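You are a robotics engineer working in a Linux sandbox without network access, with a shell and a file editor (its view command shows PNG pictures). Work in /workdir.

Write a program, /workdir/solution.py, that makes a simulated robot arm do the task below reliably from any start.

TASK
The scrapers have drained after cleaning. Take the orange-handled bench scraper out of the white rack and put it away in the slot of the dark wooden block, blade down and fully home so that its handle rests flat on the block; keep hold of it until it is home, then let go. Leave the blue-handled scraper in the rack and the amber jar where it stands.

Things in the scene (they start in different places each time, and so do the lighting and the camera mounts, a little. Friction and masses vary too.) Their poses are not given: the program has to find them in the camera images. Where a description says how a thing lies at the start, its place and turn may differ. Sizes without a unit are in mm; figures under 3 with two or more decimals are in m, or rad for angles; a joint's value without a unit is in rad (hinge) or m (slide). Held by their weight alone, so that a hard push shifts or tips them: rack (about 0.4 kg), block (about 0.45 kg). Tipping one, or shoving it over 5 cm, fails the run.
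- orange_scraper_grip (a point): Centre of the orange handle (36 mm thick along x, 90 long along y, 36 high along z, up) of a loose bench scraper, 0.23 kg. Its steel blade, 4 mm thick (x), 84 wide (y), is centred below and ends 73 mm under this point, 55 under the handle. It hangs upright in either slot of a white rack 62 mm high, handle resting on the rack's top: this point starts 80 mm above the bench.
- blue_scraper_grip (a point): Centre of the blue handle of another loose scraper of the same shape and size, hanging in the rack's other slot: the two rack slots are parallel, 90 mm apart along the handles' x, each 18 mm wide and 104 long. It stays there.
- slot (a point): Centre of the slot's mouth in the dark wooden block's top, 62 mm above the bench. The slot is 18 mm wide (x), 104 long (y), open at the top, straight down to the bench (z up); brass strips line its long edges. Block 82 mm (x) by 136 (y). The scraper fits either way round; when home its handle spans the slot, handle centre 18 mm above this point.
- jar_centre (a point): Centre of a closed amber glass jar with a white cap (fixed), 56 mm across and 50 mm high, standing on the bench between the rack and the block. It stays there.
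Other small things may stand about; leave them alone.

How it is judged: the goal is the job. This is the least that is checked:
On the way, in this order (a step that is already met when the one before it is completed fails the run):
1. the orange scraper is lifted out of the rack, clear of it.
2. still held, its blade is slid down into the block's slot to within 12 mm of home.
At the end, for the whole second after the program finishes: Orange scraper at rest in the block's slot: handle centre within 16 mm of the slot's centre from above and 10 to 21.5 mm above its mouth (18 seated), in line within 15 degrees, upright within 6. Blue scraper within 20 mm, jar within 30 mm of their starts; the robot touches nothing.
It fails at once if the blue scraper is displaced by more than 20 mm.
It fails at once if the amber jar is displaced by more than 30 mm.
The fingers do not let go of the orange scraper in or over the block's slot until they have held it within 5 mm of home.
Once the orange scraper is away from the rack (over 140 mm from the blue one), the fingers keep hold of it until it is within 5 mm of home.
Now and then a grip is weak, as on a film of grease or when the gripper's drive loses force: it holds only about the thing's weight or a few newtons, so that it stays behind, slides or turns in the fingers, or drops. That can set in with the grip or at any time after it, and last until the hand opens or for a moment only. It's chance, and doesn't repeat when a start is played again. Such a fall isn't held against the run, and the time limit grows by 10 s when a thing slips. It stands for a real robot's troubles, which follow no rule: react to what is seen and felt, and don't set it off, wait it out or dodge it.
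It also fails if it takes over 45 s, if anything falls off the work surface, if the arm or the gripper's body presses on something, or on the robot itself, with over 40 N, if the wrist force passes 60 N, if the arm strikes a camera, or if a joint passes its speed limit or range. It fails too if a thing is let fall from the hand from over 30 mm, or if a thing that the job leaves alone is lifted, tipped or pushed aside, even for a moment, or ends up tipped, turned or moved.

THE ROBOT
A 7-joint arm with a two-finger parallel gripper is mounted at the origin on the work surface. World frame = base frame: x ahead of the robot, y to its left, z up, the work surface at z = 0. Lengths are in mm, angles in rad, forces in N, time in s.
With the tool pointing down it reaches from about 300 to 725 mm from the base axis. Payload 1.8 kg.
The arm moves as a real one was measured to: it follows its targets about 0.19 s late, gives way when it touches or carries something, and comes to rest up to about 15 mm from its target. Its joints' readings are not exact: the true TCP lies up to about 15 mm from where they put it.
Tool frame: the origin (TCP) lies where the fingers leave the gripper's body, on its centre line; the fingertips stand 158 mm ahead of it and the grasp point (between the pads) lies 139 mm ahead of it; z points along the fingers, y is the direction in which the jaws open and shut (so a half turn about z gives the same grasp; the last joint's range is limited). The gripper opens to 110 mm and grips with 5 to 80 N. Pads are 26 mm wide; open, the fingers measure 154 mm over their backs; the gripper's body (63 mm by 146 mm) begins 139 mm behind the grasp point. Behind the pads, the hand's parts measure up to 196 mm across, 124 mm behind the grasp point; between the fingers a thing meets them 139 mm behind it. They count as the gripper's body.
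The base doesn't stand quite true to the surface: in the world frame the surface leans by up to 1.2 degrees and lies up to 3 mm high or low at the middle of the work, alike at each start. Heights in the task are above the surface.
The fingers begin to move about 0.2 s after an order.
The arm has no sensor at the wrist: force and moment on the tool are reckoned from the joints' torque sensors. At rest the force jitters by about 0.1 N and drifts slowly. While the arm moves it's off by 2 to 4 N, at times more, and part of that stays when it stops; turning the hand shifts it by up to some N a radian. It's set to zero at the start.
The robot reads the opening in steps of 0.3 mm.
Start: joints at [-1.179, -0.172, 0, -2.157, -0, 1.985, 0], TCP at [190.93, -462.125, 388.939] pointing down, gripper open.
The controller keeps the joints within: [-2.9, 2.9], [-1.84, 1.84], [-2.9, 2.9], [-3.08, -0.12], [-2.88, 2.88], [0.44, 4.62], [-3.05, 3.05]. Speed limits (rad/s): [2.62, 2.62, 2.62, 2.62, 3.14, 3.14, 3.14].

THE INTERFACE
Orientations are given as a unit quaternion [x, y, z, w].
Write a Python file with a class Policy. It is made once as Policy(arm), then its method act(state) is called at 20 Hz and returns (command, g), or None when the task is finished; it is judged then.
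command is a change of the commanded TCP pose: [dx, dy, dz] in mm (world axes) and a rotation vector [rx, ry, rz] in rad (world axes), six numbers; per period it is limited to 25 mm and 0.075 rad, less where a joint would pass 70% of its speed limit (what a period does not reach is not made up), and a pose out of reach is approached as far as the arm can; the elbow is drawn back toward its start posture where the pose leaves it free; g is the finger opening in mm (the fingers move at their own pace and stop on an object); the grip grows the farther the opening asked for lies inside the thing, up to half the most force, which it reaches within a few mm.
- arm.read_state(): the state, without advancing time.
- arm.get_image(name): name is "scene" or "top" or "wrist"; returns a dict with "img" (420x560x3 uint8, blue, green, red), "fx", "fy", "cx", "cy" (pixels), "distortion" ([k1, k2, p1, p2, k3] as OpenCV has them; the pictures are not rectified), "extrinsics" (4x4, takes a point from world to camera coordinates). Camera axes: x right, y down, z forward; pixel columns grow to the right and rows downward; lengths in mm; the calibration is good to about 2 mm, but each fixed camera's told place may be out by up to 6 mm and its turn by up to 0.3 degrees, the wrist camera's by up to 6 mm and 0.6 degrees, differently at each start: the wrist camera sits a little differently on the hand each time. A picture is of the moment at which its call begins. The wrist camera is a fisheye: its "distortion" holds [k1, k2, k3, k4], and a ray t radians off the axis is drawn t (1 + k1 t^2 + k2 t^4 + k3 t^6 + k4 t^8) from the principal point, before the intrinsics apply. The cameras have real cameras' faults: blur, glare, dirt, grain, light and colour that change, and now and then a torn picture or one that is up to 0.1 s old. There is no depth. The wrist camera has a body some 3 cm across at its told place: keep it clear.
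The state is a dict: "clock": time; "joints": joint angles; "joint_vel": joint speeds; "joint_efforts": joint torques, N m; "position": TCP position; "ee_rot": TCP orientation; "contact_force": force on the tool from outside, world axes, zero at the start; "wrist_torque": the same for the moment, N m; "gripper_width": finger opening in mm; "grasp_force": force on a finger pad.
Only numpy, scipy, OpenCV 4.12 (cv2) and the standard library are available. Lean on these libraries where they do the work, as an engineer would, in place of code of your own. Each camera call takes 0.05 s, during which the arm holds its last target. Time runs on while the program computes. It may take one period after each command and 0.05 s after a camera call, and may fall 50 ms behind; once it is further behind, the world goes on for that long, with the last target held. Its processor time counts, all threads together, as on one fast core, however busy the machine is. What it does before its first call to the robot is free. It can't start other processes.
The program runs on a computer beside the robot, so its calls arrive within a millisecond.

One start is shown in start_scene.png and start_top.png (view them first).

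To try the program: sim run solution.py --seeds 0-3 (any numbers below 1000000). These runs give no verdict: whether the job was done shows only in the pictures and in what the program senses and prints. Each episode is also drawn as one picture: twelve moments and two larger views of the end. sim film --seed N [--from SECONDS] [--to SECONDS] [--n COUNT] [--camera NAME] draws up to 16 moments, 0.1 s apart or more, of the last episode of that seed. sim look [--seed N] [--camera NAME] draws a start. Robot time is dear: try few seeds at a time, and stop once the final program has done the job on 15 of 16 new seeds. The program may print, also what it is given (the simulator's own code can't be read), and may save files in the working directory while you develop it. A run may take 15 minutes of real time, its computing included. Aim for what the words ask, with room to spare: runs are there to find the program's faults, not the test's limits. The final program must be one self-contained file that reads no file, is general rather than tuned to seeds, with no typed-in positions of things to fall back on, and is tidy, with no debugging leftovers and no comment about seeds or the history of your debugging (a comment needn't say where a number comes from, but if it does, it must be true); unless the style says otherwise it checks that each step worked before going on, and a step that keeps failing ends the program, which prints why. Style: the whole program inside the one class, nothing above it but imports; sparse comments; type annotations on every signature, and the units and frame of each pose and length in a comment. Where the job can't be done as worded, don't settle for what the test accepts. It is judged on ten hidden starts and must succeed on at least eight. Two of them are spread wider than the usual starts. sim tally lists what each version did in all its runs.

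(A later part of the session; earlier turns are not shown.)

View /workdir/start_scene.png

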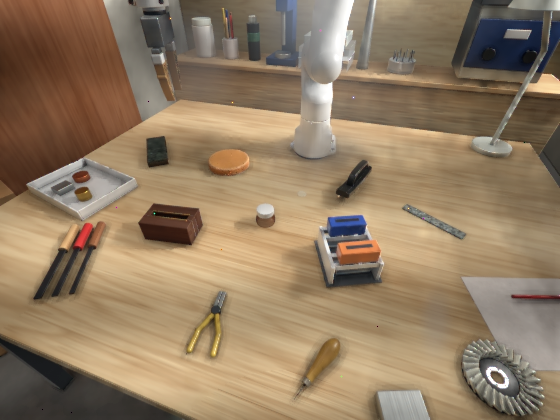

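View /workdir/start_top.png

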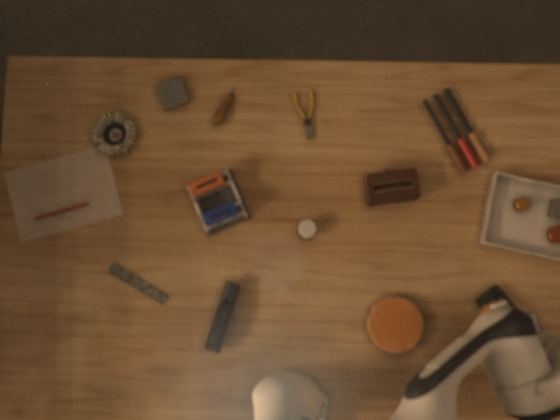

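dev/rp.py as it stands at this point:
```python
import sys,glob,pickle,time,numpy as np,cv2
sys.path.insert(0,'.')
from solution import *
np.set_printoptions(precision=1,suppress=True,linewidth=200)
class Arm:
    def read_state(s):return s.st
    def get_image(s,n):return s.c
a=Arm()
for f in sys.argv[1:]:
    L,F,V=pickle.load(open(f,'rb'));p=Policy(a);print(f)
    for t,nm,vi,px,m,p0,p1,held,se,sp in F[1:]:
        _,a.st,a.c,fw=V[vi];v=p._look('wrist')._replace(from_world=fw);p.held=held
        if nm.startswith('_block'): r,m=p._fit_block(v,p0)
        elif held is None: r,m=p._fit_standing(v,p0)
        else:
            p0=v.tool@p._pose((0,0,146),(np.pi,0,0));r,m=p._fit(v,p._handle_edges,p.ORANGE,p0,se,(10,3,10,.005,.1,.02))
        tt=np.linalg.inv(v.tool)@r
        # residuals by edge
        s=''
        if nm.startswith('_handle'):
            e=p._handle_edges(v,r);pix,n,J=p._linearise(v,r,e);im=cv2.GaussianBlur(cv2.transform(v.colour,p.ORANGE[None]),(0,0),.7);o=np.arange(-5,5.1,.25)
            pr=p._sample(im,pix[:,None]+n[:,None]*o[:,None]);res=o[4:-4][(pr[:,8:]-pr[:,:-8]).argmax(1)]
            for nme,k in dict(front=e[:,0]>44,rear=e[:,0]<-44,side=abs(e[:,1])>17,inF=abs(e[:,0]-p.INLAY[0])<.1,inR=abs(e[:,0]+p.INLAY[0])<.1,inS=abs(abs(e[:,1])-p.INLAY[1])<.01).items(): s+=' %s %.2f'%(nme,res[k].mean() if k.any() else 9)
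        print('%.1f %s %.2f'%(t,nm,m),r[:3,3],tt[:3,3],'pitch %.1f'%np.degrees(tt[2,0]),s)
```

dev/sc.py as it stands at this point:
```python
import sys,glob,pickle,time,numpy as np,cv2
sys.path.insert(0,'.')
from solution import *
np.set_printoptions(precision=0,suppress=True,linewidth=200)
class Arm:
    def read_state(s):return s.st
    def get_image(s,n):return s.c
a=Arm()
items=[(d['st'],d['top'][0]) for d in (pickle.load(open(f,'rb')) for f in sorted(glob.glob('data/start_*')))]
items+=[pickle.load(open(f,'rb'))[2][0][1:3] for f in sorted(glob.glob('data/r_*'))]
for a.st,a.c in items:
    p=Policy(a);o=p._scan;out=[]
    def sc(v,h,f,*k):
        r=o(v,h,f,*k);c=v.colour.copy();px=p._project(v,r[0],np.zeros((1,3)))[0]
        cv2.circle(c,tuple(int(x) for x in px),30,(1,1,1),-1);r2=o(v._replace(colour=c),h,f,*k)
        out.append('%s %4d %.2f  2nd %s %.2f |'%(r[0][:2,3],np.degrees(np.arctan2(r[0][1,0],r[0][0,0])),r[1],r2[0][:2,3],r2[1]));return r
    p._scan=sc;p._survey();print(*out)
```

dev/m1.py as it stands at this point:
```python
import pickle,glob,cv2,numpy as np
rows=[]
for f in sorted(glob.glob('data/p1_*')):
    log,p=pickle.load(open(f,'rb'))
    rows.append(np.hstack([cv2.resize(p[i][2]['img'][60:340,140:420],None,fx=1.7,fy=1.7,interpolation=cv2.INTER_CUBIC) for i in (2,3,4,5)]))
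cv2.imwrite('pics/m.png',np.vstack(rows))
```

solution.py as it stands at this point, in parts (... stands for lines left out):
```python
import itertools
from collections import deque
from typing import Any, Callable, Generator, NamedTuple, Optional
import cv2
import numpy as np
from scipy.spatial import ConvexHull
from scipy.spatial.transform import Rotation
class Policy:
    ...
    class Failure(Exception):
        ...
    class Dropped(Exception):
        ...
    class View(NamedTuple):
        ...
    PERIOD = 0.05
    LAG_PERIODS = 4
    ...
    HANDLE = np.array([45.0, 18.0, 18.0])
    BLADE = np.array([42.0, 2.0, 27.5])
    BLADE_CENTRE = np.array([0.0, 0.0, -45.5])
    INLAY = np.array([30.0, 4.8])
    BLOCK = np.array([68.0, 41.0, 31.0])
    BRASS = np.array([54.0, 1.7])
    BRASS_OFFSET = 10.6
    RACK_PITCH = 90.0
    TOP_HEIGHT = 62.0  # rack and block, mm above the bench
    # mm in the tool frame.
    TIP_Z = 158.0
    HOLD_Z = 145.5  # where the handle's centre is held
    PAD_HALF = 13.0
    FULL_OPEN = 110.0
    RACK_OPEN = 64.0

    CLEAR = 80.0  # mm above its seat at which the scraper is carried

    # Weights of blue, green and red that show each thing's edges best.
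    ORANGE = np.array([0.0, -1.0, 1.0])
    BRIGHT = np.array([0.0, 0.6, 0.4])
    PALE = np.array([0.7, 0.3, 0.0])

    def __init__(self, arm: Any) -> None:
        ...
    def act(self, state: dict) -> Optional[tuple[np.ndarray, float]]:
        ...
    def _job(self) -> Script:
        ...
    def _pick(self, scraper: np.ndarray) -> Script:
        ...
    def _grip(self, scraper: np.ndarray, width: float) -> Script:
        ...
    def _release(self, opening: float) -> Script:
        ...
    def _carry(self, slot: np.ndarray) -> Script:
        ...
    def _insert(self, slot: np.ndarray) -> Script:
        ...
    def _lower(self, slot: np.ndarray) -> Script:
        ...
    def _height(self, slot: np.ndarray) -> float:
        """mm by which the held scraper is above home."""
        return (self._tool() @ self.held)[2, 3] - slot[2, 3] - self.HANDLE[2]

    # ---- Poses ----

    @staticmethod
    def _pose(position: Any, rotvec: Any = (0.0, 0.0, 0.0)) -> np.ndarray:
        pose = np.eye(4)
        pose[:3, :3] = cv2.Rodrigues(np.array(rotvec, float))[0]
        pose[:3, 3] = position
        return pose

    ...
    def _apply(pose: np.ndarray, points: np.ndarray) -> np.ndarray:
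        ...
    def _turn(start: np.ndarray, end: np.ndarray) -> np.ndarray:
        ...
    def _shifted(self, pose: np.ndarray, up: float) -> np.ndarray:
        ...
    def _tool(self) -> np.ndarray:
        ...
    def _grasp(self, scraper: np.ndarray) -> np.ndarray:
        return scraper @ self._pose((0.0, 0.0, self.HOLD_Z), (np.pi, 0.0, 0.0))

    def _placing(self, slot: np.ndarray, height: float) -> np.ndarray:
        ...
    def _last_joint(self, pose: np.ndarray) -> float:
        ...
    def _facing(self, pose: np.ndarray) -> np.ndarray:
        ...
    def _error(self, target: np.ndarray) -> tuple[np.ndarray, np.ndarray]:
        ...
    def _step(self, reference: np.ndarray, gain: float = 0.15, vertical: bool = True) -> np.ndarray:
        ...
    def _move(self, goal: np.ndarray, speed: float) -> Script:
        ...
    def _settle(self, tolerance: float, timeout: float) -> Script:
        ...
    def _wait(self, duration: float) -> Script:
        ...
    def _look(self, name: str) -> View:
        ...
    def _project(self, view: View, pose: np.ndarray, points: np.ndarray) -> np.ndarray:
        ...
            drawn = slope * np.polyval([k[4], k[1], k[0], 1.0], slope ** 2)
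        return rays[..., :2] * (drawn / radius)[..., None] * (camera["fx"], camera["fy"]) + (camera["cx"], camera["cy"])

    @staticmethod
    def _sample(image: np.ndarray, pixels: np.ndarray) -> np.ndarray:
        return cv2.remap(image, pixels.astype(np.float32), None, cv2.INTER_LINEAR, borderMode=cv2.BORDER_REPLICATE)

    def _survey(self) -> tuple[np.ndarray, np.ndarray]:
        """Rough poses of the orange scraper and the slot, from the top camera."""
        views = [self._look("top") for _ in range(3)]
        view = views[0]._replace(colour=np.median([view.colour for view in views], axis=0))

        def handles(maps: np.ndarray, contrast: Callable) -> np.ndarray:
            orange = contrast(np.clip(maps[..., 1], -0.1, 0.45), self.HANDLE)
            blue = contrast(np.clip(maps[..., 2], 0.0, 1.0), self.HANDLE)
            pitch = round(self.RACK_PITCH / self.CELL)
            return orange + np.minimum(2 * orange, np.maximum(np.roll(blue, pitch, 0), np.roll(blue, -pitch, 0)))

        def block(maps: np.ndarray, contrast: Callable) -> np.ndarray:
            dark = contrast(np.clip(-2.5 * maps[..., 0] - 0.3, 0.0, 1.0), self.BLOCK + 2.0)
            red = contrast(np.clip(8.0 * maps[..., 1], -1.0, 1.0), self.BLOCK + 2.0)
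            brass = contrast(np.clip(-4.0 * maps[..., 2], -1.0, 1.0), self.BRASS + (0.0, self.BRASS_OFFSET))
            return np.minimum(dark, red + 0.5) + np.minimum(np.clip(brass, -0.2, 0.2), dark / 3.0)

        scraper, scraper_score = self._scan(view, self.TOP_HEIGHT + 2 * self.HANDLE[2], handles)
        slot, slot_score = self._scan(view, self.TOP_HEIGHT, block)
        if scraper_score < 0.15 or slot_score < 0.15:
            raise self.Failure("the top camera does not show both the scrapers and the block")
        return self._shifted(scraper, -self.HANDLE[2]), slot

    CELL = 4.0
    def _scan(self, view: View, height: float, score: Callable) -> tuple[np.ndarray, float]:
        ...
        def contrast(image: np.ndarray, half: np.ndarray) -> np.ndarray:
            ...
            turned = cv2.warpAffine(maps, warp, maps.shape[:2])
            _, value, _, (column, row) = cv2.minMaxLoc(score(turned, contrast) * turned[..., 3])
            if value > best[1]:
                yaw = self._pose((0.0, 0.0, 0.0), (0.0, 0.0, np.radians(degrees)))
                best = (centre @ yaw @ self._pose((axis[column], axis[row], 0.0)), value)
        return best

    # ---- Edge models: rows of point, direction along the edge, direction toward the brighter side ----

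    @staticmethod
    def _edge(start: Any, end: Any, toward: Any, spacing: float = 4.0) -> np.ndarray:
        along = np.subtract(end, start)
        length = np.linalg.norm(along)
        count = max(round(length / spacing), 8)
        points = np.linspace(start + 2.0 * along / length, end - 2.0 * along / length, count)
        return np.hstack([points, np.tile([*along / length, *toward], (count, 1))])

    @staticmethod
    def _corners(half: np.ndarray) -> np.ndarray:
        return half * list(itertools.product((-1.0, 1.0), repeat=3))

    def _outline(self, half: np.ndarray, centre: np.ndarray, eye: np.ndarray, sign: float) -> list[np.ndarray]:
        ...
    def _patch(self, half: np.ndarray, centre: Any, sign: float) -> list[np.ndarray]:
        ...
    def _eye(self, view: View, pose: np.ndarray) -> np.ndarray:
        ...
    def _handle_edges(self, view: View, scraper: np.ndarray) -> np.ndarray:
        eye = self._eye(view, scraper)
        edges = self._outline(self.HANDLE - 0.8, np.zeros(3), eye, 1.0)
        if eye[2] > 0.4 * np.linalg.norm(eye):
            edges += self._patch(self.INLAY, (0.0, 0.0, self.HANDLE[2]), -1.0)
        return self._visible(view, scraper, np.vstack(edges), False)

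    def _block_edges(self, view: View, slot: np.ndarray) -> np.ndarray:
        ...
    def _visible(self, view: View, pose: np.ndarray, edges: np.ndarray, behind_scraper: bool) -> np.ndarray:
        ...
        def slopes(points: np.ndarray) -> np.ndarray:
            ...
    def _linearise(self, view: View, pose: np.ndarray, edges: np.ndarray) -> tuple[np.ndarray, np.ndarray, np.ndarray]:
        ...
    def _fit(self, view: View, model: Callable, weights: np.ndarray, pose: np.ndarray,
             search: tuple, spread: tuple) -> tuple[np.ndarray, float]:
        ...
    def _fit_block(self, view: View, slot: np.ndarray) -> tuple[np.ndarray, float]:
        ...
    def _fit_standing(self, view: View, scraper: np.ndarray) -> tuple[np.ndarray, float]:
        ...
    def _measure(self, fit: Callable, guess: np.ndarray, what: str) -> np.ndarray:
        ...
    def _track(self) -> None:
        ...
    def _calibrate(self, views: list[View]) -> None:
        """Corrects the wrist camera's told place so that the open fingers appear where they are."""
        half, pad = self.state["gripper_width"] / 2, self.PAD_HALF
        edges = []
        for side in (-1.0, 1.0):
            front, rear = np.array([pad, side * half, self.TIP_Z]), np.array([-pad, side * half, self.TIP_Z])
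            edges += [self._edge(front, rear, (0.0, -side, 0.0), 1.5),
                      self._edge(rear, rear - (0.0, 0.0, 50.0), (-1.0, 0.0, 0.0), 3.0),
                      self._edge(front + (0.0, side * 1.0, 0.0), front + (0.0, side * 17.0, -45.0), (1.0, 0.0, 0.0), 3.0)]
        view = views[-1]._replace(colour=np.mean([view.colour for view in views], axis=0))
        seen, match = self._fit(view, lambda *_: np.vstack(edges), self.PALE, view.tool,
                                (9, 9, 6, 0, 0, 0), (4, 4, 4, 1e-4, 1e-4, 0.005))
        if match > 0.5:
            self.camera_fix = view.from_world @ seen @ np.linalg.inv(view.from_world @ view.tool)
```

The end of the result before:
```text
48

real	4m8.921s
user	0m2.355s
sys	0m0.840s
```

```bash
cd /workdir; python3 - <<'E'
s=open('solution.py').read()
s=s.replace('''toward: Any, spacing: float = 4.0) -> np.ndarray:
        along = np.subtract(end, start)
        length = np.linalg.norm(along)
        count = max(round(length / spacing), 8)
        points = np.linspace(start + 2.0 * along / length, end - 2.0 * along / length, count)
        return np.hstack([points, np.tile([*along / length, *toward], (count, 1))])''','''toward: Any) -> np.ndarray:
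        along = end - start
        length = np.linalg.norm(along)
        points = start + np.linspace(0.12, 0.88, min(round(length), 14))[:, None] * along
        return np.hstack([points, np.tile([*along / length, *toward], (len(points), 1))])''')
s=s.replace("0.0), 1.5),","0.0)),").replace("0.0, 0.0), 3.0)","0.0, 0.0))")
s=s.replace("self.HANDLE - 0.8","self.HANDLE - (1.0, 0.6, 0.8)")
s=s.replace("np.minimum(dark, red + 0.5) + np.minimum(np.clip(brass, -0.2, 0.2), dark / 3.0)","np.clip(dark, 0.0, None) * (0.5 + np.clip(red, -0.5, 0.6) + np.clip(brass, -0.3, 0.4))")
s=s.replace("np.clip(8.0 * maps[..., 1], -1.0, 1.0)","np.clip(8.0 * maps[..., 1], -0.2, 1.0)")
open('solution.py','w').write(s)
E
cat > dev/sc2.py <<'E'
exec(open('dev/sc.py').read().split("for a.st,a.c")[0])
items=items[:6]+[(items[0][0],dict(items[0][1],img=cv2.imread(f))) for f in sorted(glob.glob('tops/*'))]
ims=[]
for i,(a.st,a.c) in enumerate(items):
    p=Policy(a);o=p._scan;out=[];im=cv2.convertScaleAbs(a.c['img'],alpha=130/np.median(a.c['img']))
    def sc(v,h,f,*k):
        r=o(v,h,f,*k);c=v.colour.copy();px=p._project(v,r[0],np.zeros((1,3)))[0]
        cv2.circle(c,tuple(int(x) for x in px),30,(1,1,1),-1);r2=o(v._replace(colour=c),h,f,*k)
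        cv2.polylines(im,[p._project(v,r[0],np.array([(1,1,0),(1,-1,0),(-1,-1,0),(-1,1,0)])*(p.BLOCK if h<70 else p.HANDLE)).round().astype(np.int32)],True,(0,255,0))
        out.append('%s %4d %.2f  2nd %s %.2f |'%(r[0][:2,3],np.degrees(np.arctan2(r[0][1,0],r[0][0,0])),r[1],r2[0][:2,3],r2[1]));return r
    p._scan=sc;p._survey();print(i,*out);ims.append(im[120:280,150:470])
cv2.imwrite('pics/m.png',np.vstack([np.hstack(ims[i:i+6]) for i in range(0,54,6)]))
E
python3 dev/sc2.py;  python3 dev/rp.py data/r_*
```

View /workdir/pics/m.png

```text
0 [531. 207.]  114 0.64  2nd [ 655. -434.] 0.24 | [ 531. -325.]   66 0.79  2nd [ 380. -578.] 0.47 |
1 [618.  96.]   66 0.75  2nd [ 663. -443.] 0.25 | [ 618. -322.]  119 0.98  2nd [ 665. -440.] 0.36 |
2 [616.  80.]   90 0.66  2nd [ 660. -450.] 0.29 | [ 625. -309.]   78 0.96  2nd [ 663. -443.] 0.28 |
3 [653. 159.]   59 0.59  2nd [ 662. -442.] 0.28 | [ 528. -219.]  114 0.99  2nd [ 212. -614.] 0.23 |
4 [518. 192.]   78 0.69  2nd [ 656. -443.] 0.28 | [ 600. -242.]   84 0.63  2nd [ 651. -442.] 0.45 |
5 [638. 240.]   66 0.72  2nd [ 654. -443.] 0.27 | [ 589. -127.]  119 1.05  2nd [ 667. -435.] 0.24 |
6 [522. 244.]   66 0.79  2nd [ 667. -423.] 0.29 | [ 535. -213.]  126 0.88  2nd [262. 171.] 0.70 |
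7 [664. 316.]   90 0.74  2nd [ 635. -472.] 0.19 | [497. -75.]   84 0.89  2nd [268. 151.] 0.38 |
8 [464. 244.]   78 0.64  2nd [ 661. -418.] 0.28 | [ 460. -136.]  119 0.77  2nd [ 668. -409.] 0.47 |
9 [545. 156.]  114 0.68  2nd [ 650. -439.] 0.19 | [ 665. -284.]   72 0.98  2nd [544. 152.] 0.27 |
10 [550. 327.]   66 0.71  2nd [ 656. -438.] 0.28 | [ 582. -202.]   78 0.68  2nd [249. 184.] 0.60 |
11 [592. 232.]   90 0.68  2nd [ 652. -460.] 0.29 | [ 479. -282.]   84 0.58  2nd [ 655. -456.] 0.38 |
12 [532. 268.]   90 0.64  2nd [ 663. -443.] 0.24 | [ 483. -217.]   24 0.64  2nd [258. 161.] 0.60 |
13 [529. 199.]  102 0.72  2nd [ 454. -639.] 0.27 | [ 409. -218.]   72 0.67  2nd [239. 191.] 0.63 |
14 [531. 156.]   78 0.61  2nd [ 623. -461.] 0.31 | [ 382. -217.]   78 0.71  2nd [ 636. -451.] 0.48 |
15 [631. 319.]   78 0.60  2nd [ 653. -430.] 0.29 | [ 608. -129.]  119 0.61  2nd [646. 234.] 0.51 |
16 [612. 264.]   90 0.72  2nd [ 648. -459.] 0.30 | [ 628. -188.]   90 0.66  2nd [ 657. -450.] 0.49 |
17 [559. 120.]  102 0.84  2nd [ 653. -430.] 0.27 | [ 618. -304.]   78 1.07  2nd [ 669. -417.] 0.36 |
18 [494. 283.]   59 0.72  2nd [ 663. -443.] 0.26 | [ 599. -163.]   66 0.98  2nd [493. 265.] 0.22 |
19 [584. 184.]   90 0.66  2nd [ 648. -459.] 0.29 | [ 526. -272.]  114 0.99  2nd [ 660. -452.] 0.23 |
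20 [431.  88.]   96 0.82  2nd [ 637. -466.] 0.21 | [ 182. -621.]   84 0.49  2nd [ 646. -464.] 0.45 |
21 [654. 137.]  108 0.59  2nd [ 648. -447.] 0.16 | [ 540. -351.]  102 0.59  2nd [ 220. -620.] 0.24 |
22 [572. 392.]  114 0.39  2nd [ 660. -450.] 0.11 | [ 634. -188.]  119 0.26  2nd [ 270. -497.] 0.23 |
23 [669.  74.]   78 0.70  2nd [ 642. -451.] 0.31 | [ 636. -285.]  102 1.07  2nd [ 665. -440.] 0.33 |
24 [695. 158.]   78 0.50  2nd [ 647. -461.] 0.14 | [ 604. -332.]   90 0.84  2nd [610. 167.] 0.17 |
25 [552. 363.]   72 0.75  2nd [ 626. -471.] 0.18 | [ 558. -110.]   59 0.60  2nd [264. 148.] 0.40 |
26 [522. 255.]  102 0.77  2nd [ 657. -429.] 0.29 | [ 480. -144.]   90 0.98  2nd [252. 164.] 0.43 |
27 [624. 116.]   90 0.81  2nd [ 644. -430.] 0.28 | [ 552. -270.]  102 1.18  2nd [ 662. -419.] 0.37 |
28 [632.  90.]   78 0.72  2nd [ 666. -437.] 0.16 | [ 588. -285.]   66 0.56  2nd [260. 152.] 0.35 |
29 [619.  78.]   66 0.74  2nd [ 657. -429.] 0.26 | [ 505. -334.]   36 0.40  2nd [248. 180.] 0.38 |
30 [504. 259.]  102 0.63  2nd [ 648. -468.] 0.21 | [ 479. -179.]  102 0.72  2nd [ 647. -467.] 0.43 |
31 [634. 294.]   72 0.35  2nd [ 652. -450.] 0.16 | [ 599. -177.]   78 0.64  2nd [ 274. -596.] 0.21 |
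32 [579. 316.]  114 0.71  2nd [ 665. -440.] 0.21 | [ 652. -196.]   59 0.65  2nd [246. 180.] 0.51 |
33 [395. 209.]  108 0.60  2nd [ 637. -433.] 0.26 | [ 461. -159.]   96 0.62  2nd [345. 181.] 0.43 |
34 [486. 208.]   84 0.77  2nd [ 671. -431.] 0.26 | [ 529. -295.]  119 1.02  2nd [246. 185.] 0.67 |
35 [543. 168.]  108 0.64  2nd [ 652. -460.] 0.29 | [ 535. -216.]  114 0.99  2nd [ 660. -450.] 0.34 |
36 [388. 231.]   84 0.72  2nd [ 633. -426.] 0.27 | [ 379. -122.]   84 1.13  2nd [ 666. -434.] 0.23 |
37 [583. 313.]   66 0.76  2nd [ 633. -461.] 0.19 | [ 540. -155.]  119 0.89  2nd [615. 285.] 0.32 |
38 [402. 163.]  114 0.66  2nd [ 647. -444.] 0.31 | [ 525. -251.]   24 0.53  2nd [ 553. -346.] 0.54 |
39 [572. 276.]   96 0.70  2nd [ 643. -457.] 0.27 | [ 492. -218.]  108 1.21  2nd [ 659. -448.] 0.21 |
40 [576. 250.]  102 0.72  2nd [ 657. -429.] 0.30 | [ 538. -158.]   72 1.11  2nd [ 286. -491.] 0.24 |
41 [545. 148.]  119 0.73  2nd [ 647. -437.] 0.23 | [ 618. -287.]  126 0.59  2nd [505. 107.] 0.58 |
42 [529. 196.]   84 0.67  2nd [ 653. -448.] 0.20 | [ 514. -209.]  102 1.05  2nd [270. 158.] 0.44 |
43 [441. 302.]   96 0.65  2nd [ 653. -454.] 0.17 | [ 451. -161.]  102 0.77  2nd [398. 278.] 0.40 |
44 [557. 219.]  114 0.71  2nd [ 667. -423.] 0.29 | [ 486. -268.]   78 1.19  2nd [242. 186.] 0.24 |
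45 [480. 323.]   59 0.68  2nd [ 640. -441.] 0.29 | [ 493. -155.]   96 0.84  2nd [452. 338.] 0.24 |
46 [595. 328.]   72 0.46  2nd [ 657. -429.] 0.31 | [239. 191.]  162 0.64  2nd [ 597. -146.] 0.65 |
47 [495. 293.]   72 0.70  2nd [ 648. -468.] 0.27 | [ 465. -189.]   72 1.07  2nd [ 166. -621.] 0.26 |
48 [580. 264.]  114 0.63  2nd [ 640. -452.] 0.19 | [ 682. -111.]  114 0.77  2nd [264. 159.] 0.31 |
49 [577. 272.]   96 0.75  2nd [ 644. -467.] 0.25 | [ 566. -200.]   96 0.62  2nd [270. 141.] 0.52 |
50 [535. 264.]   66 0.57  2nd [ 648. -428.] 0.25 | [409. -88.]  114 0.78  2nd [ 657. -420.] 0.58 |
51 [473. 199.]   72 0.66  2nd [ 644. -446.] 0.29 | [ 435. -279.]  102 0.50  2nd [403. 130.] 0.42 |
52 [619. 338.]   78 0.56  2nd [ 646. -426.] 0.30 | [530. -47.]   96 0.90  2nd [586. 351.] 0.25 |
53 [612. 308.]   90 0.62  2nd [ 649. -447.] 0.25 | [ 535. -221.]   59 0.77  2nd [ 654. -440.] 0.52 |
data/r_1799218976099.pkl
2.6 _block_ 0.92 [ 601.7 -137.2   60.2] [ 22.7  -6.5 233.7] pitch -0.6 
2.7 _block_ 0.93 [ 601.7 -137.2   60.1] [ 21.2  -7.1 234.1] pitch -0.5 
4.5 _handle 1.00 [654.4 238.7  77.8] [ -3.4 -22.7 214.4] pitch -0.7  front 9.00 rear 9.00 side 0.23 inF 1.25 inR 0.03 inS -0.12
4.5 _handle 1.00 [654.4 239.   77. ] [ -5.  -20.7 215.1] pitch -0.6  front 9.00 rear 9.00 side 0.07 inF 0.97 inR 0.03 inS -0.11
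5.7 _handle 1.00 [652.  238.   80.9] [  7.    6.3 170.5] pitch 0.1  front 9.00 rear 9.00 side -0.52 inF 0.03 inR -0.23 inS -0.12
5.8 _handle 1.00 [652.  238.   80.8] [  8.    6.5 171.2] pitch 0.0  front 9.00 rear 9.00 side -0.41 inF 0.75 inR 0.05 inS -0.07
8.1 _handleH 1.00 [653.2 238.4  79.9] [  1.8   0.  147.1] pitch 1.9  front 9.00 rear 9.00 side -0.47 inF 0.20 inR 0.50 inS 0.01
9.6 _handleH 1.00 [650.9 237.  164.6] [  1.9  -0.  146.9] pitch 1.7  front 9.00 rear 9.00 side -0.57 inF 0.00 inR 0.50 inS 0.01
12.1 _handleH 1.00 [ 603.5 -139.2  164.1] [  3.6   0.2 143. ] pitch -0.9  front 9.00 rear 9.00 side -0.06 inF 0.00 inR 0.10 inS -0.21
12.1 _block_H 1.00 [ 601.5 -137.3   60.5] [ -0.8   1.  245.7] pitch 1.3 
12.2 _block_H 1.00 [ 601.7 -137.6   60.8] [  0.1   1.5 244.8] pitch 1.3 
16.1 _handleH 1.00 [ 603.6 -139.    78.6] [  3.2   0.1 143.3] pitch -0.5  front 9.00 rear 9.00 side 0.28 inF 0.10 inR 0.75 inS -0.07
17.6 _handle 1.00 [ 603.4 -138.6   76.3] [ -1.9   6.9 196.7] pitch 0.3  front 9.00 rear 9.00 side -0.21 inF -0.17 inR 0.25 inS -0.04
17.6 _handle 1.00 [ 603.8 -139.3   77.7] [ -0.9   6.7 195.2] pitch 0.3  front 9.00 rear 9.00 side -0.21 inF -1.00 inR -0.12 inS -0.18
17.7 _handle 1.00 [ 604.  -139.3   78.5] [ -0.6   6.4 194.4] pitch 0.3  front 9.00 rear 9.00 side -0.05 inF -0.25 inR -0.17 inS -0.08
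data/r_1799218978602.pkl
2.4 _block_ 1.00 [ 631.8 -320.6   59.9] [ 14.6  -5.9 232.5] pitch -0.6 
2.4 _block_ 0.99 [ 631.8 -320.6   59.6] [ 12.7  -5.7 233.5] pitch -0.5 
4.3 _handle 1.00 [629.2  84.3  76.5] [ -2.4 -14.6 214.8] pitch 0.3  front 9.00 rear 9.00 side -0.09 inF 0.88 inR 0.15 inS -0.04
4.3 _handle 1.00 [629.1  84.3  77. ] [ -4.3 -14.3 214.1] pitch 0.3  front 9.00 rear 9.00 side -0.04 inF 0.65 inR 0.00 inS -0.05
5.5 _handle 1.00 [627.9  85.   76.7] [ -0.6   0.  175.3] pitch -0.0  front 9.00 rear 9.00 side -0.75 inF 0.75 inR 1.00 inS -0.14
5.5 _handle 1.00 [627.8  84.9  77.4] [ -0.3   1.2 175.5] pitch -0.1  front 9.00 rear 9.00 side -0.56 inF 0.50 inR 0.38 inS -0.25
8.0 _handleH 1.00 [629.   85.5  77.9] [  0.3   0.2 148.1] pitch 2.3  front 9.00 rear 9.00 side -0.36 inF 0.42 inR 0.55 inS -0.04
9.4 _handleH 1.00 [626.3  84.8 156.1] [  0.5  -0.1 154.5] pitch 1.8  front 9.00 rear 9.00 side -0.67 inF 0.25 inR 0.23 inS -0.06
12.1 _handleH 1.00 [ 633.2 -320.6  160.9] [  2.2   0.1 149.9] pitch 1.0  front 9.00 rear 9.00 side 0.17 inF 0.17 inR 0.50 inS -0.20
12.1 _block_H 1.00 [ 631.8 -321.    60.3] [ -1.1   2.2 249.4] pitch 2.5 
12.2 _block_H 1.00 [ 631.8 -321.    60.5] [ -0.9   2.6 248.5] pitch 2.4 
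15.5 _handleH 1.00 [ 632.1 -322.6   75.5] [  1.6   0.2 151.1] pitch 2.0  front 9.00 rear 9.00 side 0.25 inF 0.25 inR 0.53 inS -0.05
17.0 _handle 1.00 [ 632.3 -323.1   75.5] [  0.2   7.6 200.4] pitch 1.4  front 9.00 rear 9.00 side -0.14 inF 0.70 inR 0.15 inS -0.32
17.0 _handle 1.00 [ 632.3 -323.    75.1] [  0.1   7.2 200.6] pitch 1.4  front 9.00 rear 9.00 side -0.09 inF 0.72 inR 0.17 inS -0.01
```

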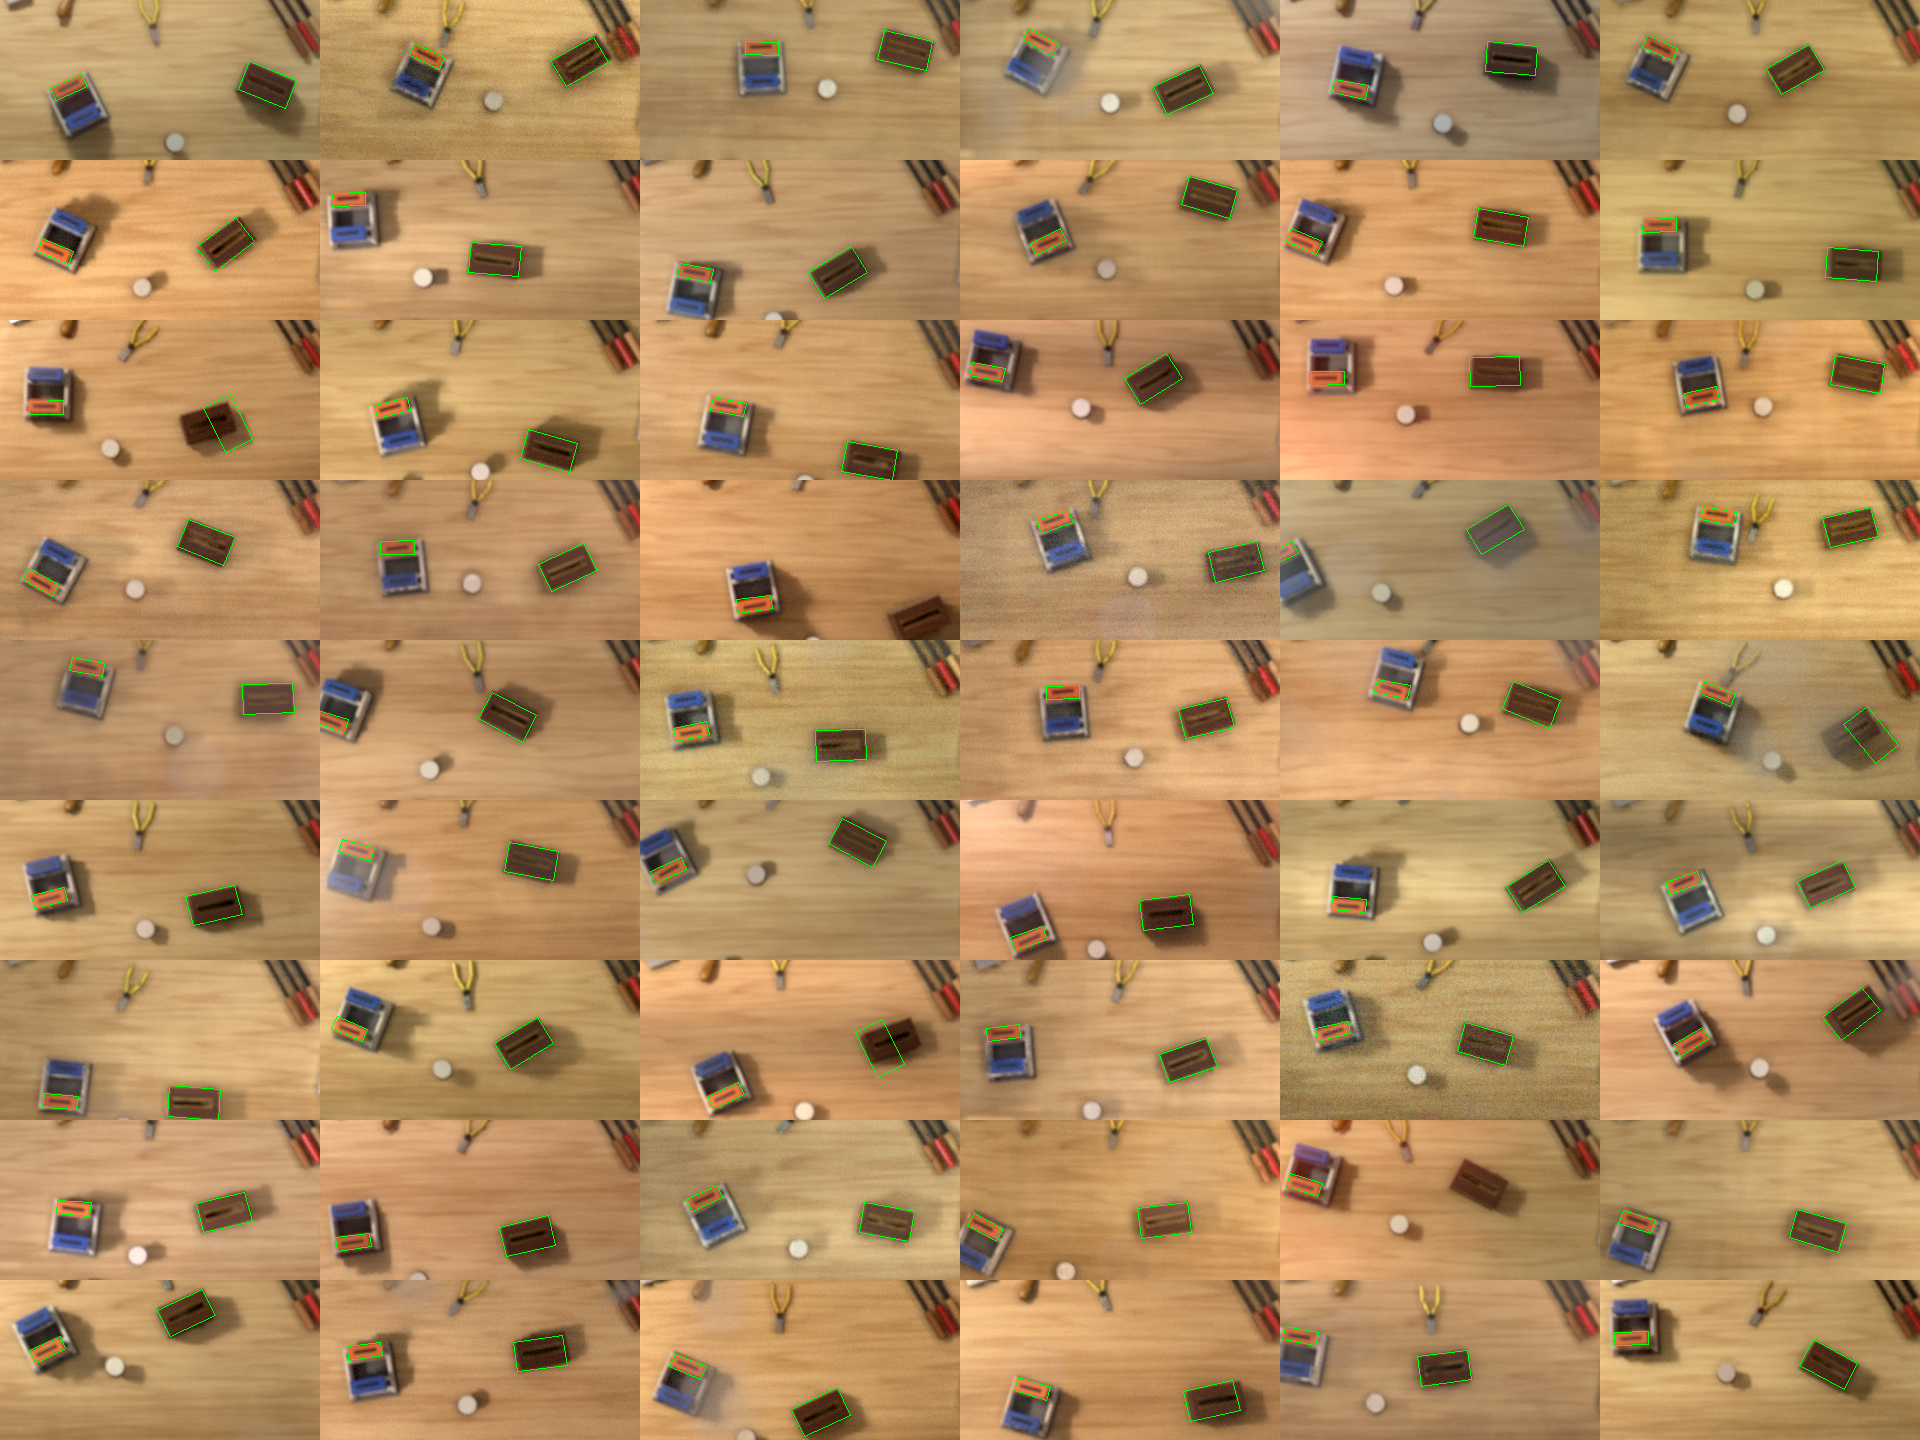

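```bash
cd /workdir; python3 - <<'E'
s=open('solution.py').read()
a=s.index("    def _survey(");b=s.index("    # ---- Edge models")
s=s[:a]+'''    def _overview(self) -> View:
        views = [self._look("top") for _ in range(3)]
        return views[0]._replace(colour=np.median([view.colour for view in views], axis=0))

    def _scan(self, view: View, height: float, score: Callable) -> list[tuple[float, np.ndarray]]:
        """Level poses within reach at `height` with their `score` on the plan view, best first."""
        axis = np.arange(-640.0, 640.0, self.CELL)
        centre = self._pose((400.0, 0.0, height))
        grid = np.dstack([*np.meshgrid(axis, axis), np.zeros((len(axis), len(axis)))])
        pixels = self._project(view, centre, grid)
        plan = np.log(self._sample(cv2.GaussianBlur(view.colour, (0, 0), 0.8), pixels) + 0.06)
        ahead = grid[..., 0] + centre[0, 3]
        reach = (ahead > 150.0) & (np.abs(np.hypot(ahead, grid[..., 1]) - 550.0) < 250.0)
        blue, green, red = cv2.split(plan - np.median(plan[reach], axis=0))
        maps = cv2.merge([red, red - green, blue - green, reach.astype(np.float32)])
        found = []
        for degrees in range(0, 180, 6):
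            warp = cv2.getRotationMatrix2D((len(axis) / 2, len(axis) / 2), degrees, 1.0)
            *layers, allowed = cv2.split(cv2.warpAffine(maps, warp, maps.shape[:2]))
            scores = score(*layers) * allowed
            yaw = self._pose((0.0, 0.0, 0.0), (0.0, 0.0, np.radians(degrees)))
            for _ in range(2):
                _, value, _, (column, row) = cv2.minMaxLoc(scores)
                found.append((value, centre @ yaw @ self._pose((axis[column], axis[row], 0.0))))
                cv2.circle(scores, (column, row), round(60.0 / self.CELL), 0.0, -1)
        best: list = []
        for value, pose in sorted(found, key=lambda item: -item[0]):
            if all(np.linalg.norm((pose - other)[:3, 3]) > 40.0 or abs(pose[:3, 0] @ other[:3, 0]) < 0.7 for _, other in best):
                best.append((value, pose))
        return best

    def _mean(self, layer: np.ndarray, half: Any, offset: Any = (0.0, 0.0)) -> np.ndarray:
        """For each cell of a plan view, the mean over a rectangle `offset` mm from it."""
        size = [int(length / self.CELL) * 2 + 1 for length in half[:2]]
        return np.roll(cv2.blur(layer, size), [-round(length / self.CELL) for length in offset], (1, 0))

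    def _contrast(self, layer: np.ndarray, half: np.ndarray) -> np.ndarray:
        """Mean over a rectangle less the mean over a band round it."""
        share = np.prod(half[:2] / (half[:2] + 12.0))
        return (self._mean(layer, half) - self._mean(layer, half + 12.0)) / (1.0 - share)

    def _score_racked(self, light: np.ndarray, redness: np.ndarray, blueness: np.ndarray) -> np.ndarray:
        """An orange handle with a blue one beside it."""
        orange = self._contrast(np.clip(redness, -0.1, 0.45), self.HANDLE)
        blue = self._contrast(np.clip(blueness, 0.0, 1.0), self.HANDLE)
        pitch = round(self.RACK_PITCH / self.CELL)
        return orange + np.minimum(2.0 * orange, np.maximum(np.roll(blue, pitch, 0), np.roll(blue, -pitch, 0)))

    def _score_block(self, light: np.ndarray, redness: np.ndarray, blueness: np.ndarray) -> np.ndarray:
        """A reddish rectangle that is darker than its surroundings on all four sides."""
        length, width = self.BLOCK[:2]
        inside, outside = [], []
        for side in (-1.0, 1.0):
            for end in (-0.5, 0.5):
                inside.append(self._mean(light, (length / 2 - 6.0, 8.0), (end * length, side * (width - 12.0))))
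            outside.append(self._mean(light, (length - 8.0, 4.0), (0.0, side * (width + 15.0))))
            outside.append(self._mean(light, (4.0, width - 8.0), (side * (length + 15.0), 0.0)))
        step = (np.min(outside, axis=0) + np.mean(outside, axis=0)) / 2 - np.max(inside, axis=0)
        return np.minimum(step, 1.0) * np.clip(1.0 + 5.0 * self._mean(redness, self.BLOCK - 8.0), 0.2, 1.5)

'''+s[b:]
s=s.replace('''    CLEAR = 80.0''','''    CELL = 4.0  # mm per cell of the plan view
    CLEAR = 80.0''')
open('solution.py','w').write(s)
E
cat > dev/sc2.py <<'E'
exec(open('dev/sc.py').read().split("for a.st,a.c")[0])
items=items[:6]+[(items[0][0],dict(items[0][1],img=cv2.imread(f))) for f in sorted(glob.glob('tops/*'))]
ims=[]
for i,(a.st,a.c) in enumerate(items):
    p=Policy(a);out=[];im=cv2.convertScaleAbs(a.c['img'],alpha=130/np.median(a.c['img']));v=p._overview();t=time.time()
    for h,f,sz in((98,p._score_racked,p.HANDLE),(62,p._score_block,p.BLOCK)):
        r=p._scan(v,h,f)
        cv2.polylines(im,[p._project(v,r[0][1],np.array([(1,1,0),(1,-1,0),(-1,-1,0),(-1,1,0)])*sz).round().astype(np.int32)],True,(0,255,0))
        out+=['%s %4d %.2f'%(q[:2,3],np.degrees(np.arctan2(q[1,0],q[0,0])),s) for s,q in r[:2]]+['|']
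    print(i,*out,round(time.time()-t,2));ims.append(im[120:280,150:470])
cv2.imwrite('pics/m.png',np.vstack([np.hstack(ims[i:i+6]) for i in range(0,54,6)]))
E
python3 dev/sc2.py
```

View /workdir/pics/m.png

```text
0 [531. 207.]  114 0.64 [528. 179.]   66 0.26 | [ 515. -319.]   72 0.52 [467. 183.]   24 0.36 | 0.46
1 [618.  96.]   66 0.74 [595.  72.]   18 0.31 | [ 620. -325.]  119 0.71 [ 606. -310.]   36 0.27 | 0.43
2 [616.  80.]   90 0.65 [ 660. -450.]   29 0.29 | [ 621. -303.]   72 0.64 [ 619. -308.]  119 0.23 | 0.41
3 [653. 159.]   59 0.58 [668. 196.]   90 0.30 | [ 530. -222.]  114 0.76 [ 536. -246.]   24 0.27 | 0.42
4 [518. 192.]   78 0.69 [ 656. -443.]   29 0.28 | [ 576. -250.]   78 0.70 [ 577. -250.]  132 0.47 | 0.44
5 [638. 240.]   66 0.71 [611. 210.]   29 0.31 | [ 583. -125.]  119 0.75 [ 594. -151.]   36 0.25 | 0.42
6 [522. 244.]   66 0.79 [522. 208.]  114 0.33 | [ 541. -229.]  126 0.78 [576. 219.]  156 0.37 | 0.4
7 [664. 316.]   90 0.73 [650. 284.]   42 0.23 | [496. -82.]   84 0.50 [ 217. -597.]   59 0.27 | 0.45
8 [464. 244.]   78 0.63 [ 661. -418.]   24 0.27 | [ 462. -153.]  126 0.70 [ 449. -137.]   78 0.31 | 0.46
9 [545. 156.]  114 0.68 [544. 186.]   66 0.27 | [ 658. -281.]   72 0.77 [ 656. -280.]   24 0.29 | 0.48
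10 [550. 327.]   66 0.70 [ 656. -438.]   24 0.28 | [ 583. -215.]   78 0.62 [ 205. -562.]  150 0.47 | 0.48
11 [592. 232.]   90 0.68 [ 652. -460.]   29 0.29 | [ 480. -300.]   90 0.66 [ 481. -293.]   42 0.23 | 0.5
12 [532. 268.]   90 0.64 [549. 295.]   42 0.29 | [ 477. -173.]  108 0.80 [ 236. -580.]  150 0.45 | 0.59
13 [529. 199.]  102 0.71 [510. 223.]  150 0.33 | [ 412. -223.]   72 0.58 [ 412. -235.]  162 0.29 | 0.46
14 [531. 156.]   78 0.61 [ 623. -461.]   24 0.31 | [ 379. -235.]   84 0.59 [ 386. -201.]  168 0.26 | 0.46
15 [631. 319.]   78 0.60 [ 653. -430.]   24 0.29 | [ 604. -137.]  119 0.47 [700. 316.]    0 0.33 | 0.45
16 [612. 264.]   90 0.71 [630. 283.]   42 0.34 | [ 618. -206.]   78 0.51 [ 196. -608.]   90 0.46 | 0.53
17 [559. 120.]  102 0.84 [563. 149.]   54 0.35 | [ 618. -304.]   78 0.82 [627. 132.]    6 0.37 | 0.51
18 [494. 283.]   59 0.72 [ 663. -443.]   24 0.26 | [ 595. -159.]   59 0.78 [ 591. -161.]  108 0.32 | 0.45
19 [584. 184.]   90 0.65 [ 648. -459.]   24 0.29 | [ 519. -267.]  114 0.62 [522. 178.]    6 0.26 | 0.43
20 [431.  88.]   96 0.82 [440. 110.]   48 0.28 | [ 191. -600.]   54 0.50 [ 369. -359.]  126 0.48 | 0.45
21 [654. 137.]  108 0.59 [653. 103.]   59 0.22 | [ 537. -348.]   96 0.51 [ 535. -380.]  144 0.22 | 0.42
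22 [572. 392.]  114 0.39 [570. 353.]   66 0.14 | [ 221. -599.]  150 0.17 [ 221. -599.]   59 0.16 | 0.42
23 [669.  74.]   78 0.69 [ 642. -451.]   29 0.31 | [ 635. -277.]  102 0.71 [ 637. -305.]   12 0.26 | 0.43
24 [695. 158.]   78 0.50 [672. 129.]   29 0.20 | [ 600. -328.]   90 0.52 [ 597. -349.]  138 0.18 | 0.42
25 [552. 363.]   72 0.75 [544. 320.]  108 0.28 | [ 563. -116.]   66 0.57 [ 563. -128.]   18 0.29 | 0.41
26 [522. 255.]  102 0.77 [528. 278.]   54 0.32 | [ 484. -152.]   90 0.52 [ 480. -128.]    0 0.24 | 0.41
27 [624. 116.]   90 0.81 [610. 150.]  138 0.31 | [ 551. -266.]  102 0.80 [ 558. -293.]   18 0.24 | 0.42
28 [632.  90.]   78 0.72 [644. 113.]   29 0.26 | [ 591. -293.]   72 0.69 [ 585. -312.]  162 0.25 | 0.45
29 [619.  78.]   66 0.74 [ 657. -429.]   24 0.26 | [ 217. -564.]  144 0.31 [ 503. -309.]  156 0.28 | 0.44
30 [504. 259.]  102 0.63 [509. 286.]   54 0.26 | [ 469. -200.]  108 0.69 [ 203. -589.]  150 0.41 | 0.44
31 [634. 294.]   72 0.35 [615. 258.]   42 0.19 | [ 599. -181.]   78 0.53 [ 602. -154.]  162 0.24 | 0.5
32 [579. 316.]  114 0.70 [578. 350.]   66 0.29 | [ 660. -206.]   59 0.62 [ 661. -206.]   12 0.27 | 0.47
33 [395. 209.]  108 0.60 [ 637. -433.]   24 0.26 | [ 446. -168.]   96 0.47 [ 443. -169.]  174 0.37 | 0.62
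34 [486. 208.]   84 0.76 [496. 228.]   36 0.30 | [ 527. -301.]  119 0.78 [548. 204.]    0 0.34 | 0.47
35 [543. 168.]  108 0.64 [ 652. -460.]   29 0.29 | [ 538. -216.]  108 0.53 [ 210. -593.]  150 0.17 | 0.53
36 [388. 231.]   84 0.72 [403. 254.]   36 0.27 | [ 376. -124.]   90 0.59 [456. 228.]    0 0.28 | 0.49
37 [583. 313.]   66 0.76 [583. 278.]  114 0.28 | [ 542. -158.]  119 0.74 [ 233. -578.]  150 0.30 | 0.51
38 [402. 163.]  114 0.66 [ 647. -444.]   29 0.30 | [ 537. -289.]  114 0.81 [ 544. -302.]   18 0.42 | 0.51
39 [572. 276.]   96 0.70 [ 643. -457.]   24 0.27 | [ 492. -217.]  114 0.88 [ 486. -199.]   18 0.27 | 0.51
40 [576. 250.]  102 0.72 [592. 221.]  150 0.32 | [ 537. -164.]   78 0.53 [ 539. -142.]  162 0.22 | 0.41
41 [545. 148.]  119 0.72 [542. 177.]   72 0.29 | [ 619. -299.]  119 0.50 [598. 176.]  114 0.50 | 0.42
42 [529. 196.]   84 0.66 [512. 166.]   36 0.27 | [ 519. -210.]  108 0.43 [ 226. -574.]  150 0.34 | 0.42
43 [441. 302.]   96 0.65 [453. 278.]  144 0.26 | [ 437. -165.]   96 0.59 [500. 299.]  102 0.41 | 0.47
44 [557. 219.]  114 0.71 [ 667. -423.]   29 0.30 | [ 486. -268.]   72 0.72 [ 236. -553.]  144 0.21 | 0.46
45 [480. 323.]   59 0.67 [ 640. -441.]   24 0.29 | [ 489. -149.]  102 0.40 [420. 363.]  150 0.23 | 0.47
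46 [595. 328.]   72 0.45 [ 657. -429.]   24 0.30 | [ 590. -147.]   78 0.41 [658. 315.]  174 0.35 | 0.5
47 [495. 293.]   72 0.70 [471. 264.]   24 0.27 | [ 462. -184.]   72 0.61 [434. 313.]  156 0.22 | 0.58
48 [580. 264.]  114 0.63 [598. 247.]  162 0.25 | [ 671. -125.]  119 0.64 [ 674. -136.]  168 0.33 | 0.45
49 [577. 272.]   96 0.75 [562. 298.]  144 0.26 | [ 575. -207.]   96 0.80 [ 569. -182.]  144 0.27 | 0.41
50 [535. 264.]   66 0.57 [ 648. -428.]   24 0.25 | [396. -90.]  108 0.70 [ 190. -581.]   59 0.47 | 0.47
51 [473. 199.]   72 0.66 [ 644. -446.]   29 0.29 | [ 426. -299.]  108 0.52 [ 423. -304.]   59 0.35 | 0.45
52 [619. 338.]   78 0.56 [ 646. -426.]   29 0.30 | [524. -43.]  102 0.74 [522. -49.]   54 0.30 | 0.52
53 [612. 308.]   90 0.62 [627. 328.]   42 0.27 | [ 532. -225.]   66 0.69 [679. 305.]  102 0.57 | 0.53
```

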